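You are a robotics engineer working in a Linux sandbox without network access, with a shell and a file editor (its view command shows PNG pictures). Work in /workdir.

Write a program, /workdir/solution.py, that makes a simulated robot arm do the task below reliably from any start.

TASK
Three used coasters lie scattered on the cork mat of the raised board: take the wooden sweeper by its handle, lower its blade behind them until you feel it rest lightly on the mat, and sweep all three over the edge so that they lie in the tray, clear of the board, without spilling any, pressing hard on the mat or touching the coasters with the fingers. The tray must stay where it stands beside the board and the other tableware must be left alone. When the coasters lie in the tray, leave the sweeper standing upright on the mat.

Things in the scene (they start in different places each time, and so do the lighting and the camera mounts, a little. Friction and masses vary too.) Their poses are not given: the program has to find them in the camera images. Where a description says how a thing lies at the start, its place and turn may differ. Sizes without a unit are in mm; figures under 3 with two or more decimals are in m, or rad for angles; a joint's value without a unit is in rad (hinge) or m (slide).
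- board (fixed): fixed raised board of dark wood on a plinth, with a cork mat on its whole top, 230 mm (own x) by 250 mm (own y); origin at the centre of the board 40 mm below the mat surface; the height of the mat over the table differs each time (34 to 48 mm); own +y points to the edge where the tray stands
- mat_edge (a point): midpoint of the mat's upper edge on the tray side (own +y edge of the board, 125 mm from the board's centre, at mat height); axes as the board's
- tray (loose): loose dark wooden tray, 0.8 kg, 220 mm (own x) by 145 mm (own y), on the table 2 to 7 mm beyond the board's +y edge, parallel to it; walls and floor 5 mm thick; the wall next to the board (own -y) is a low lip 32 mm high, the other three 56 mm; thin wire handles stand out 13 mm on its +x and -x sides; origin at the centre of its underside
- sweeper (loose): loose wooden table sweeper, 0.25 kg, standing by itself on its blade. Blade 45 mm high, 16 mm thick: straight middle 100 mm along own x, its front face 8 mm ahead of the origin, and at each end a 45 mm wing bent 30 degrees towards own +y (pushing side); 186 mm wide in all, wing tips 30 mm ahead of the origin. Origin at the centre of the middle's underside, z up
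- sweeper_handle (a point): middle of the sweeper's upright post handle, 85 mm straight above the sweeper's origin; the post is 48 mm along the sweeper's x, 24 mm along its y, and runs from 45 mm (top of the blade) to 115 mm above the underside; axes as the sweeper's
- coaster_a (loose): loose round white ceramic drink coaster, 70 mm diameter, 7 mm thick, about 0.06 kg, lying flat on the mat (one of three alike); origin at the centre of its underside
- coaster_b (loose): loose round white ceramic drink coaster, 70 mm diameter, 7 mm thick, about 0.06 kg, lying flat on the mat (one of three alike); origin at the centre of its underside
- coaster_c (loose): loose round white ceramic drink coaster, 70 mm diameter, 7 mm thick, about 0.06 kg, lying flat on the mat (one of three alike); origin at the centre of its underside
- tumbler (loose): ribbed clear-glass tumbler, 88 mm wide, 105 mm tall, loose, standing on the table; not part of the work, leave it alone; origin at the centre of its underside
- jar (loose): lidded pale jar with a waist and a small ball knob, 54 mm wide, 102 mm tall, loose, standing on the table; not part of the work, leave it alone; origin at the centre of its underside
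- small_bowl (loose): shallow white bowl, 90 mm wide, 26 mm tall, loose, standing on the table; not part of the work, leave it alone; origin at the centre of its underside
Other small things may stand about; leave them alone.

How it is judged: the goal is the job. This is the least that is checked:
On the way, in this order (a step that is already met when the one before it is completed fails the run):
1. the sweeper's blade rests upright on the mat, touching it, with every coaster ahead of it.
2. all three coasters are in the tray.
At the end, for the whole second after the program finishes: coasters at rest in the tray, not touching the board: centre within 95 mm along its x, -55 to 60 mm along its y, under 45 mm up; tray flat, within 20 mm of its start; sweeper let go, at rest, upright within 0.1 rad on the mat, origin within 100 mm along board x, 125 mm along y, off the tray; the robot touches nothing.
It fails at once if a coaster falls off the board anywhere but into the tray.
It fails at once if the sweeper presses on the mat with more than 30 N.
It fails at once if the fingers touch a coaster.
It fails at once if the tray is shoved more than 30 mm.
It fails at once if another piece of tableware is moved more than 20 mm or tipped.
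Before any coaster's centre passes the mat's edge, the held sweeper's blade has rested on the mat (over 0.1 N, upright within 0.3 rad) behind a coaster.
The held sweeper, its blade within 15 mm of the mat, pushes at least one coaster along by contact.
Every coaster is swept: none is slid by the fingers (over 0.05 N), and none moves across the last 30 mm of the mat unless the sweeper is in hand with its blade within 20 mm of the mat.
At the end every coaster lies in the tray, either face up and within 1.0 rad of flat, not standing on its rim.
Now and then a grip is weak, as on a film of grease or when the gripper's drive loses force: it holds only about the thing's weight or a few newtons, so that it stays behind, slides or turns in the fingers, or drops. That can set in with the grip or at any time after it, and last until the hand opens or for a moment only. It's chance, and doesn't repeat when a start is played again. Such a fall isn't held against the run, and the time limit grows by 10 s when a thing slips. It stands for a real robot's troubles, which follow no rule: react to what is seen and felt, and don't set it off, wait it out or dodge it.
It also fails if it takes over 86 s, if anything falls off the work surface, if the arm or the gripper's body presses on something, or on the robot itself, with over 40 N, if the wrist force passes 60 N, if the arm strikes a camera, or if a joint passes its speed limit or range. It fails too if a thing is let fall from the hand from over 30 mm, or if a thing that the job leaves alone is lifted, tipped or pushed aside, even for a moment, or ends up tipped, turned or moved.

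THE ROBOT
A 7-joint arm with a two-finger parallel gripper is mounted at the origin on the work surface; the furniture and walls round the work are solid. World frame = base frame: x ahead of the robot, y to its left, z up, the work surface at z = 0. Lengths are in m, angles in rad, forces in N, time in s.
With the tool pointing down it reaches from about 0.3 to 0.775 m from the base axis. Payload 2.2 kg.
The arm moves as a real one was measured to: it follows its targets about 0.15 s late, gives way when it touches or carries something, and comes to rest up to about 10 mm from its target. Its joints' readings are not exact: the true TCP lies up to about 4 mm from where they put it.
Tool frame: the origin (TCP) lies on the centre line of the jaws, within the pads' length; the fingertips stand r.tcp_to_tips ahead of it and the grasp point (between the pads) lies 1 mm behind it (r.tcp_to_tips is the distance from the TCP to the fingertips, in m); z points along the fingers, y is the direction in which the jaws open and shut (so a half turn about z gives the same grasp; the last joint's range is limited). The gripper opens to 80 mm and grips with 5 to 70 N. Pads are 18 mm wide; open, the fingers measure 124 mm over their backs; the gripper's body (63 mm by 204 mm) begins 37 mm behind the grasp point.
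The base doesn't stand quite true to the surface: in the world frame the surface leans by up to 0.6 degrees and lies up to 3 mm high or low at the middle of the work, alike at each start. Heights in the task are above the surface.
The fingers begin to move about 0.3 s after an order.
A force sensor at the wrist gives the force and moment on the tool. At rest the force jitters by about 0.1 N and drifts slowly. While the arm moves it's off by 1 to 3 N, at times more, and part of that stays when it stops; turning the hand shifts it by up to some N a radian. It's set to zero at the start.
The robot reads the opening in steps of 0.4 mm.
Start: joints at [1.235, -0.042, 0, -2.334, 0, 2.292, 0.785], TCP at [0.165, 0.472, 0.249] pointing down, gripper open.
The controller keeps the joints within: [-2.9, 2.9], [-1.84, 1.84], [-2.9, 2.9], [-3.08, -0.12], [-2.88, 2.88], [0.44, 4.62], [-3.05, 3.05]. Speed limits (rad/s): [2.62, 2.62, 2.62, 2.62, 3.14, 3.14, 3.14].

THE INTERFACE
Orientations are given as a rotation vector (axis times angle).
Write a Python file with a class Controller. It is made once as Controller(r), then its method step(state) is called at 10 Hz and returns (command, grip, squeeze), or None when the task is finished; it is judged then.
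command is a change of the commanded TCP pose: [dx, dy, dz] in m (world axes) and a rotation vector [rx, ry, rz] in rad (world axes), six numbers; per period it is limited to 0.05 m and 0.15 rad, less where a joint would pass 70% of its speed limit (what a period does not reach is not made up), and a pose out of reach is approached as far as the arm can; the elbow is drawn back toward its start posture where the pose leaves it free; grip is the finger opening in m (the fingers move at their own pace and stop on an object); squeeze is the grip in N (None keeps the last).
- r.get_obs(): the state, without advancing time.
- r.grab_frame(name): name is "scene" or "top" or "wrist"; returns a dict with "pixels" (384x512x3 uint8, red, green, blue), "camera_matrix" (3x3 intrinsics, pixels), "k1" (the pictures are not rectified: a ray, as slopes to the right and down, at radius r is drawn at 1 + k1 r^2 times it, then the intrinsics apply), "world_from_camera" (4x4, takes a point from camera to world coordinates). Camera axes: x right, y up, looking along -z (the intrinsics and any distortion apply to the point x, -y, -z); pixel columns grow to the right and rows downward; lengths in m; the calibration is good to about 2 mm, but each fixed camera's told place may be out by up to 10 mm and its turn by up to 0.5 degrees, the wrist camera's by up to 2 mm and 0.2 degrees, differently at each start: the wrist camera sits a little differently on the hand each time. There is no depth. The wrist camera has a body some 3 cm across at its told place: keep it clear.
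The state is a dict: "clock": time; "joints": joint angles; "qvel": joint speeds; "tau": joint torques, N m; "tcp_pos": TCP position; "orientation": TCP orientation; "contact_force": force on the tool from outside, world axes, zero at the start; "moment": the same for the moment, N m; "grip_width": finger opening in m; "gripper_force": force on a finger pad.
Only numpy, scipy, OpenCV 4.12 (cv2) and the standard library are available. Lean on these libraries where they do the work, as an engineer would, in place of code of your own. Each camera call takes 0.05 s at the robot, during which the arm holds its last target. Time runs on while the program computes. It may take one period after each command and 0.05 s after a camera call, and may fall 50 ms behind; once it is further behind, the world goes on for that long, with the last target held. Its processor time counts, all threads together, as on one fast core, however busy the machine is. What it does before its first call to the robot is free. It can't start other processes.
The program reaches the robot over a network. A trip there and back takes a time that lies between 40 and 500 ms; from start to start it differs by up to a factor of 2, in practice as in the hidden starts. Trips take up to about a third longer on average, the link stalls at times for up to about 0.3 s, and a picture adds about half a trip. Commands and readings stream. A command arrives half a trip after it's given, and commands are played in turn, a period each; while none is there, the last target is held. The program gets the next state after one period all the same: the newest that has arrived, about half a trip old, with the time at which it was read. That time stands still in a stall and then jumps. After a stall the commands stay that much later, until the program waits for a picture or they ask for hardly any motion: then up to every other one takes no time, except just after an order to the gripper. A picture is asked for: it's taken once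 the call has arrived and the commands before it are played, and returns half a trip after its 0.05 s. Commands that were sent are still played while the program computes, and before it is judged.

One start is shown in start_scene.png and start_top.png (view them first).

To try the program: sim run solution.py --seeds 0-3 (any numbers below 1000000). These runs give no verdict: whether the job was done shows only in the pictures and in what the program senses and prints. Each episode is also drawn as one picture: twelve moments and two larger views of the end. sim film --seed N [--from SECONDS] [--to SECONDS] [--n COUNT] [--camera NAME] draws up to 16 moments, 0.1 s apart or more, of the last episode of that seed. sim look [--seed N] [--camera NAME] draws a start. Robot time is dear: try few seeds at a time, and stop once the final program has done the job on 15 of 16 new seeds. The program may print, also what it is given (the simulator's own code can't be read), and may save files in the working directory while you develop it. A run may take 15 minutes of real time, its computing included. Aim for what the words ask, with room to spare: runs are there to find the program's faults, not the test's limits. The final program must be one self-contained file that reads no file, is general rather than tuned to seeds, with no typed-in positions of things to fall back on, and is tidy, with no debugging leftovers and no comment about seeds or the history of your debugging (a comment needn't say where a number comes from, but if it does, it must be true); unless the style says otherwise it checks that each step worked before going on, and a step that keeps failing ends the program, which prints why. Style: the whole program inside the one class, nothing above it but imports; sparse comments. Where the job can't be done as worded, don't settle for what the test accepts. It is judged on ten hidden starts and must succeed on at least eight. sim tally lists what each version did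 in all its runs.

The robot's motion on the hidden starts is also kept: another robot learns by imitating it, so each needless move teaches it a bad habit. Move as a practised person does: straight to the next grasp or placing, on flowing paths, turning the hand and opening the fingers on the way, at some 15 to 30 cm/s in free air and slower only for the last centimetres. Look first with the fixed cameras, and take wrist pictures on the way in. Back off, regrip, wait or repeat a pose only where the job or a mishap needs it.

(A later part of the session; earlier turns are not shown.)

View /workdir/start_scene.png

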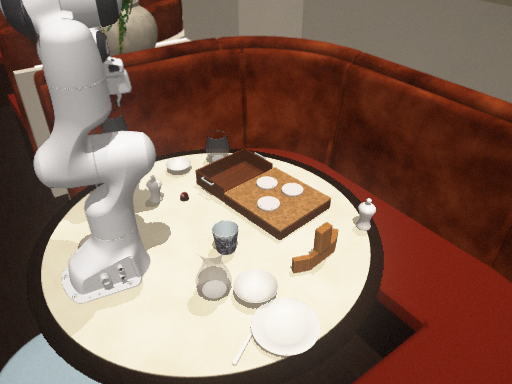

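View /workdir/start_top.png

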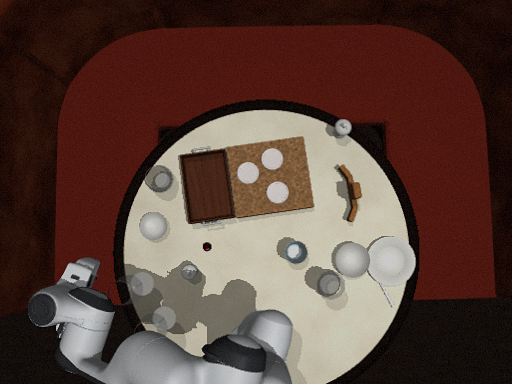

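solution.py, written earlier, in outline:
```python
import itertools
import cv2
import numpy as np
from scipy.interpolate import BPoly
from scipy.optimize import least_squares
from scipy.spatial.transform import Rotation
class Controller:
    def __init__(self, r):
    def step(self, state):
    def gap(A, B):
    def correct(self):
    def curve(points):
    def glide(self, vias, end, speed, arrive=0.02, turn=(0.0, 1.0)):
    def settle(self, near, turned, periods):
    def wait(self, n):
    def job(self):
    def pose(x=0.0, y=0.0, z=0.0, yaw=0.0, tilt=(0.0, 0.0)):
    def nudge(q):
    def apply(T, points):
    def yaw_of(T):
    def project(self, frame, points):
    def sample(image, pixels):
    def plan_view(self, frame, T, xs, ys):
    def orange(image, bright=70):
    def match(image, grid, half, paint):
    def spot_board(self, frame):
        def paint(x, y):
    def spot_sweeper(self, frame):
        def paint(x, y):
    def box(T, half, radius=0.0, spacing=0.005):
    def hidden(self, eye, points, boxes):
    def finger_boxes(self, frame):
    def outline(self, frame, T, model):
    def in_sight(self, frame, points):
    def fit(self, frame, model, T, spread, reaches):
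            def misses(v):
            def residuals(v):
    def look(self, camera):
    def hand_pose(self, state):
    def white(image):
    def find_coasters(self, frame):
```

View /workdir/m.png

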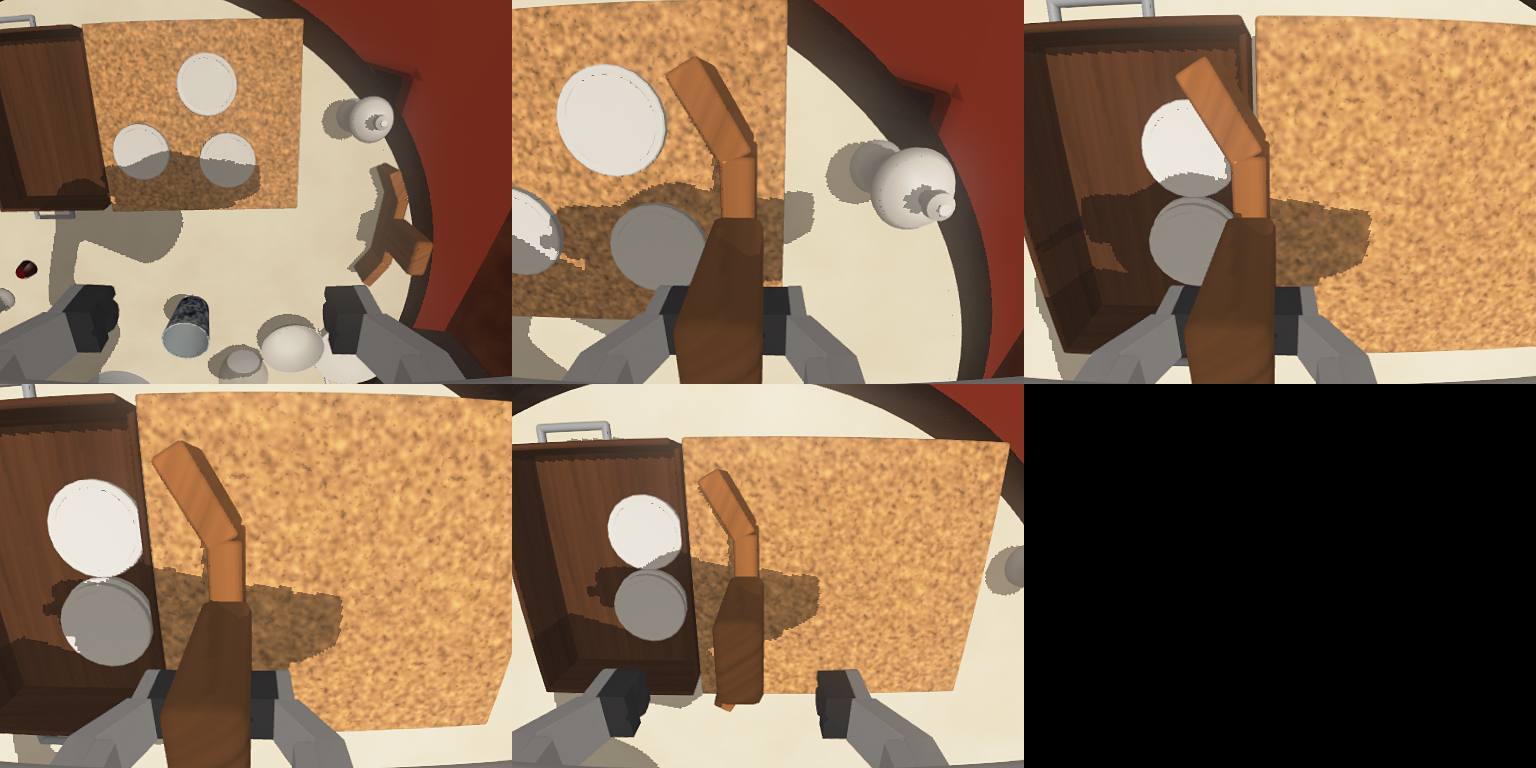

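```bash
cd /workdir; sim film --seed 1 --from 11.7 --to 13.6 --n 12 --camera wrist
cat > dev/t5.py <<'E'
import sys,glob,pickle; sys.path.insert(0,'.')
from solution import *
np.set_printoptions(precision=1,suppress=True,linewidth=200)
def show(T): return np.r_[T[:3,3]*1e3,np.degrees(Rotation.from_matrix(T[:3,:3]).as_rotvec())]
class R:
    def grab_frame(s,n): return s.f
    def get_obs(s): return log[0][0]
r=R(); c=Controller(r)
log,fr,x=pickle.load(open(sorted(glob.glob('data/run*'))[-1],'rb')); out=[]
for n,k,f0 in fr[1:]:
    r.f=f0; f=c.look(0); f.update(f0); print(show(np.linalg.inv(f['hand'])@f['world_from_camera']))
for n,k,f0 in fr[2:]:
    r.f=f0; f=c.look(0); f.update(f0)
    T=f['hand']@x['held'] if f['width']<.03 else T2
    T2,q=c.fit(f,c.sweeper_model,T,(0.01, 0.002, 0.01, 0.005, 0.01, 0.005), (12, 8, 5, 3))
    B,qb=c.fit(f,c.mat_model,x['board'],(.01,.01,.005,.002,.002,.01),(10,5,3))
    print(show(np.linalg.inv(f['hand']@x['held'])@T2),q,'in board',show(np.linalg.inv(B)@T2),show(B),qb)
    im=cv2.resize(f['pixels'][...,::-1],None,fx=1.5,fy=1.5)
    for TT,col in ((T,(0,0,255)),(T2,(255,255,0))):
        P=c.apply(TT,c.outline(f,TT,c.sweeper_model)[0])
        for u in c.project(f,P[c.in_sight(f,P)]): cv2.circle(im,tuple(np.round((u+.5)*1.5-.5).astype(int)),1,col,-1)
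    out.append(im[:,150:550])
cv2.imwrite('m.png',np.hstack(out))
E
python3 dev/t5.py
```

View /workdir/m.png

View /workdir/pics/part_3_1.png

```text
picture: /workdir/pics/part_3_1.png
[ 77.4   6.5 -85.  116.2 116.1  20.9]
[ 71.8  10.6 -87.3 116.2 116.1  21. ]
[ 76.9  12.5 -84.9 116.2 116.1  20.8]
[ 75.9  12.4 -84.6 116.  116.2  20.9]
[ 77.8  12.7 -81.9 116.3 116.2  20.6]
[-8.9  3.1  2.6  0.4  0.1 -0.2] 0.8701298701298701 in board [-15.7 -98.8  24.1  -0.5  -1.1  -0.3] [570.  -77.1  43.3   0.1  -0.   13.4] 0.8275862068965517
[-3.3  0.9  0.8  0.5 -0.4  0.1] 0.7945205479452054 in board [ -1.  123.7   2.    0.4  -0.2   0.1] [571.1 -75.3  43.6   0.1  -0.   13.4] 0.6082474226804123
[-4.5  1.   0.6  0.4 -0.3  0.1] 0.9452054794520548 in board [-4.9 76.1  2.2 -0.5 -0.4 -0.1] [571.5 -77.4  44.2   0.1   0.   13.5] 0.9134615384615384
[-12.4   1.1 -66.1   0.3   0.2   0. ] 0.9339622641509434 in board [-1.5 75.9  1.4  0.2 -0.3 -0.1] [571.3 -77.1  43.7   0.   -0.   13.5] 0.9515151515151515
```

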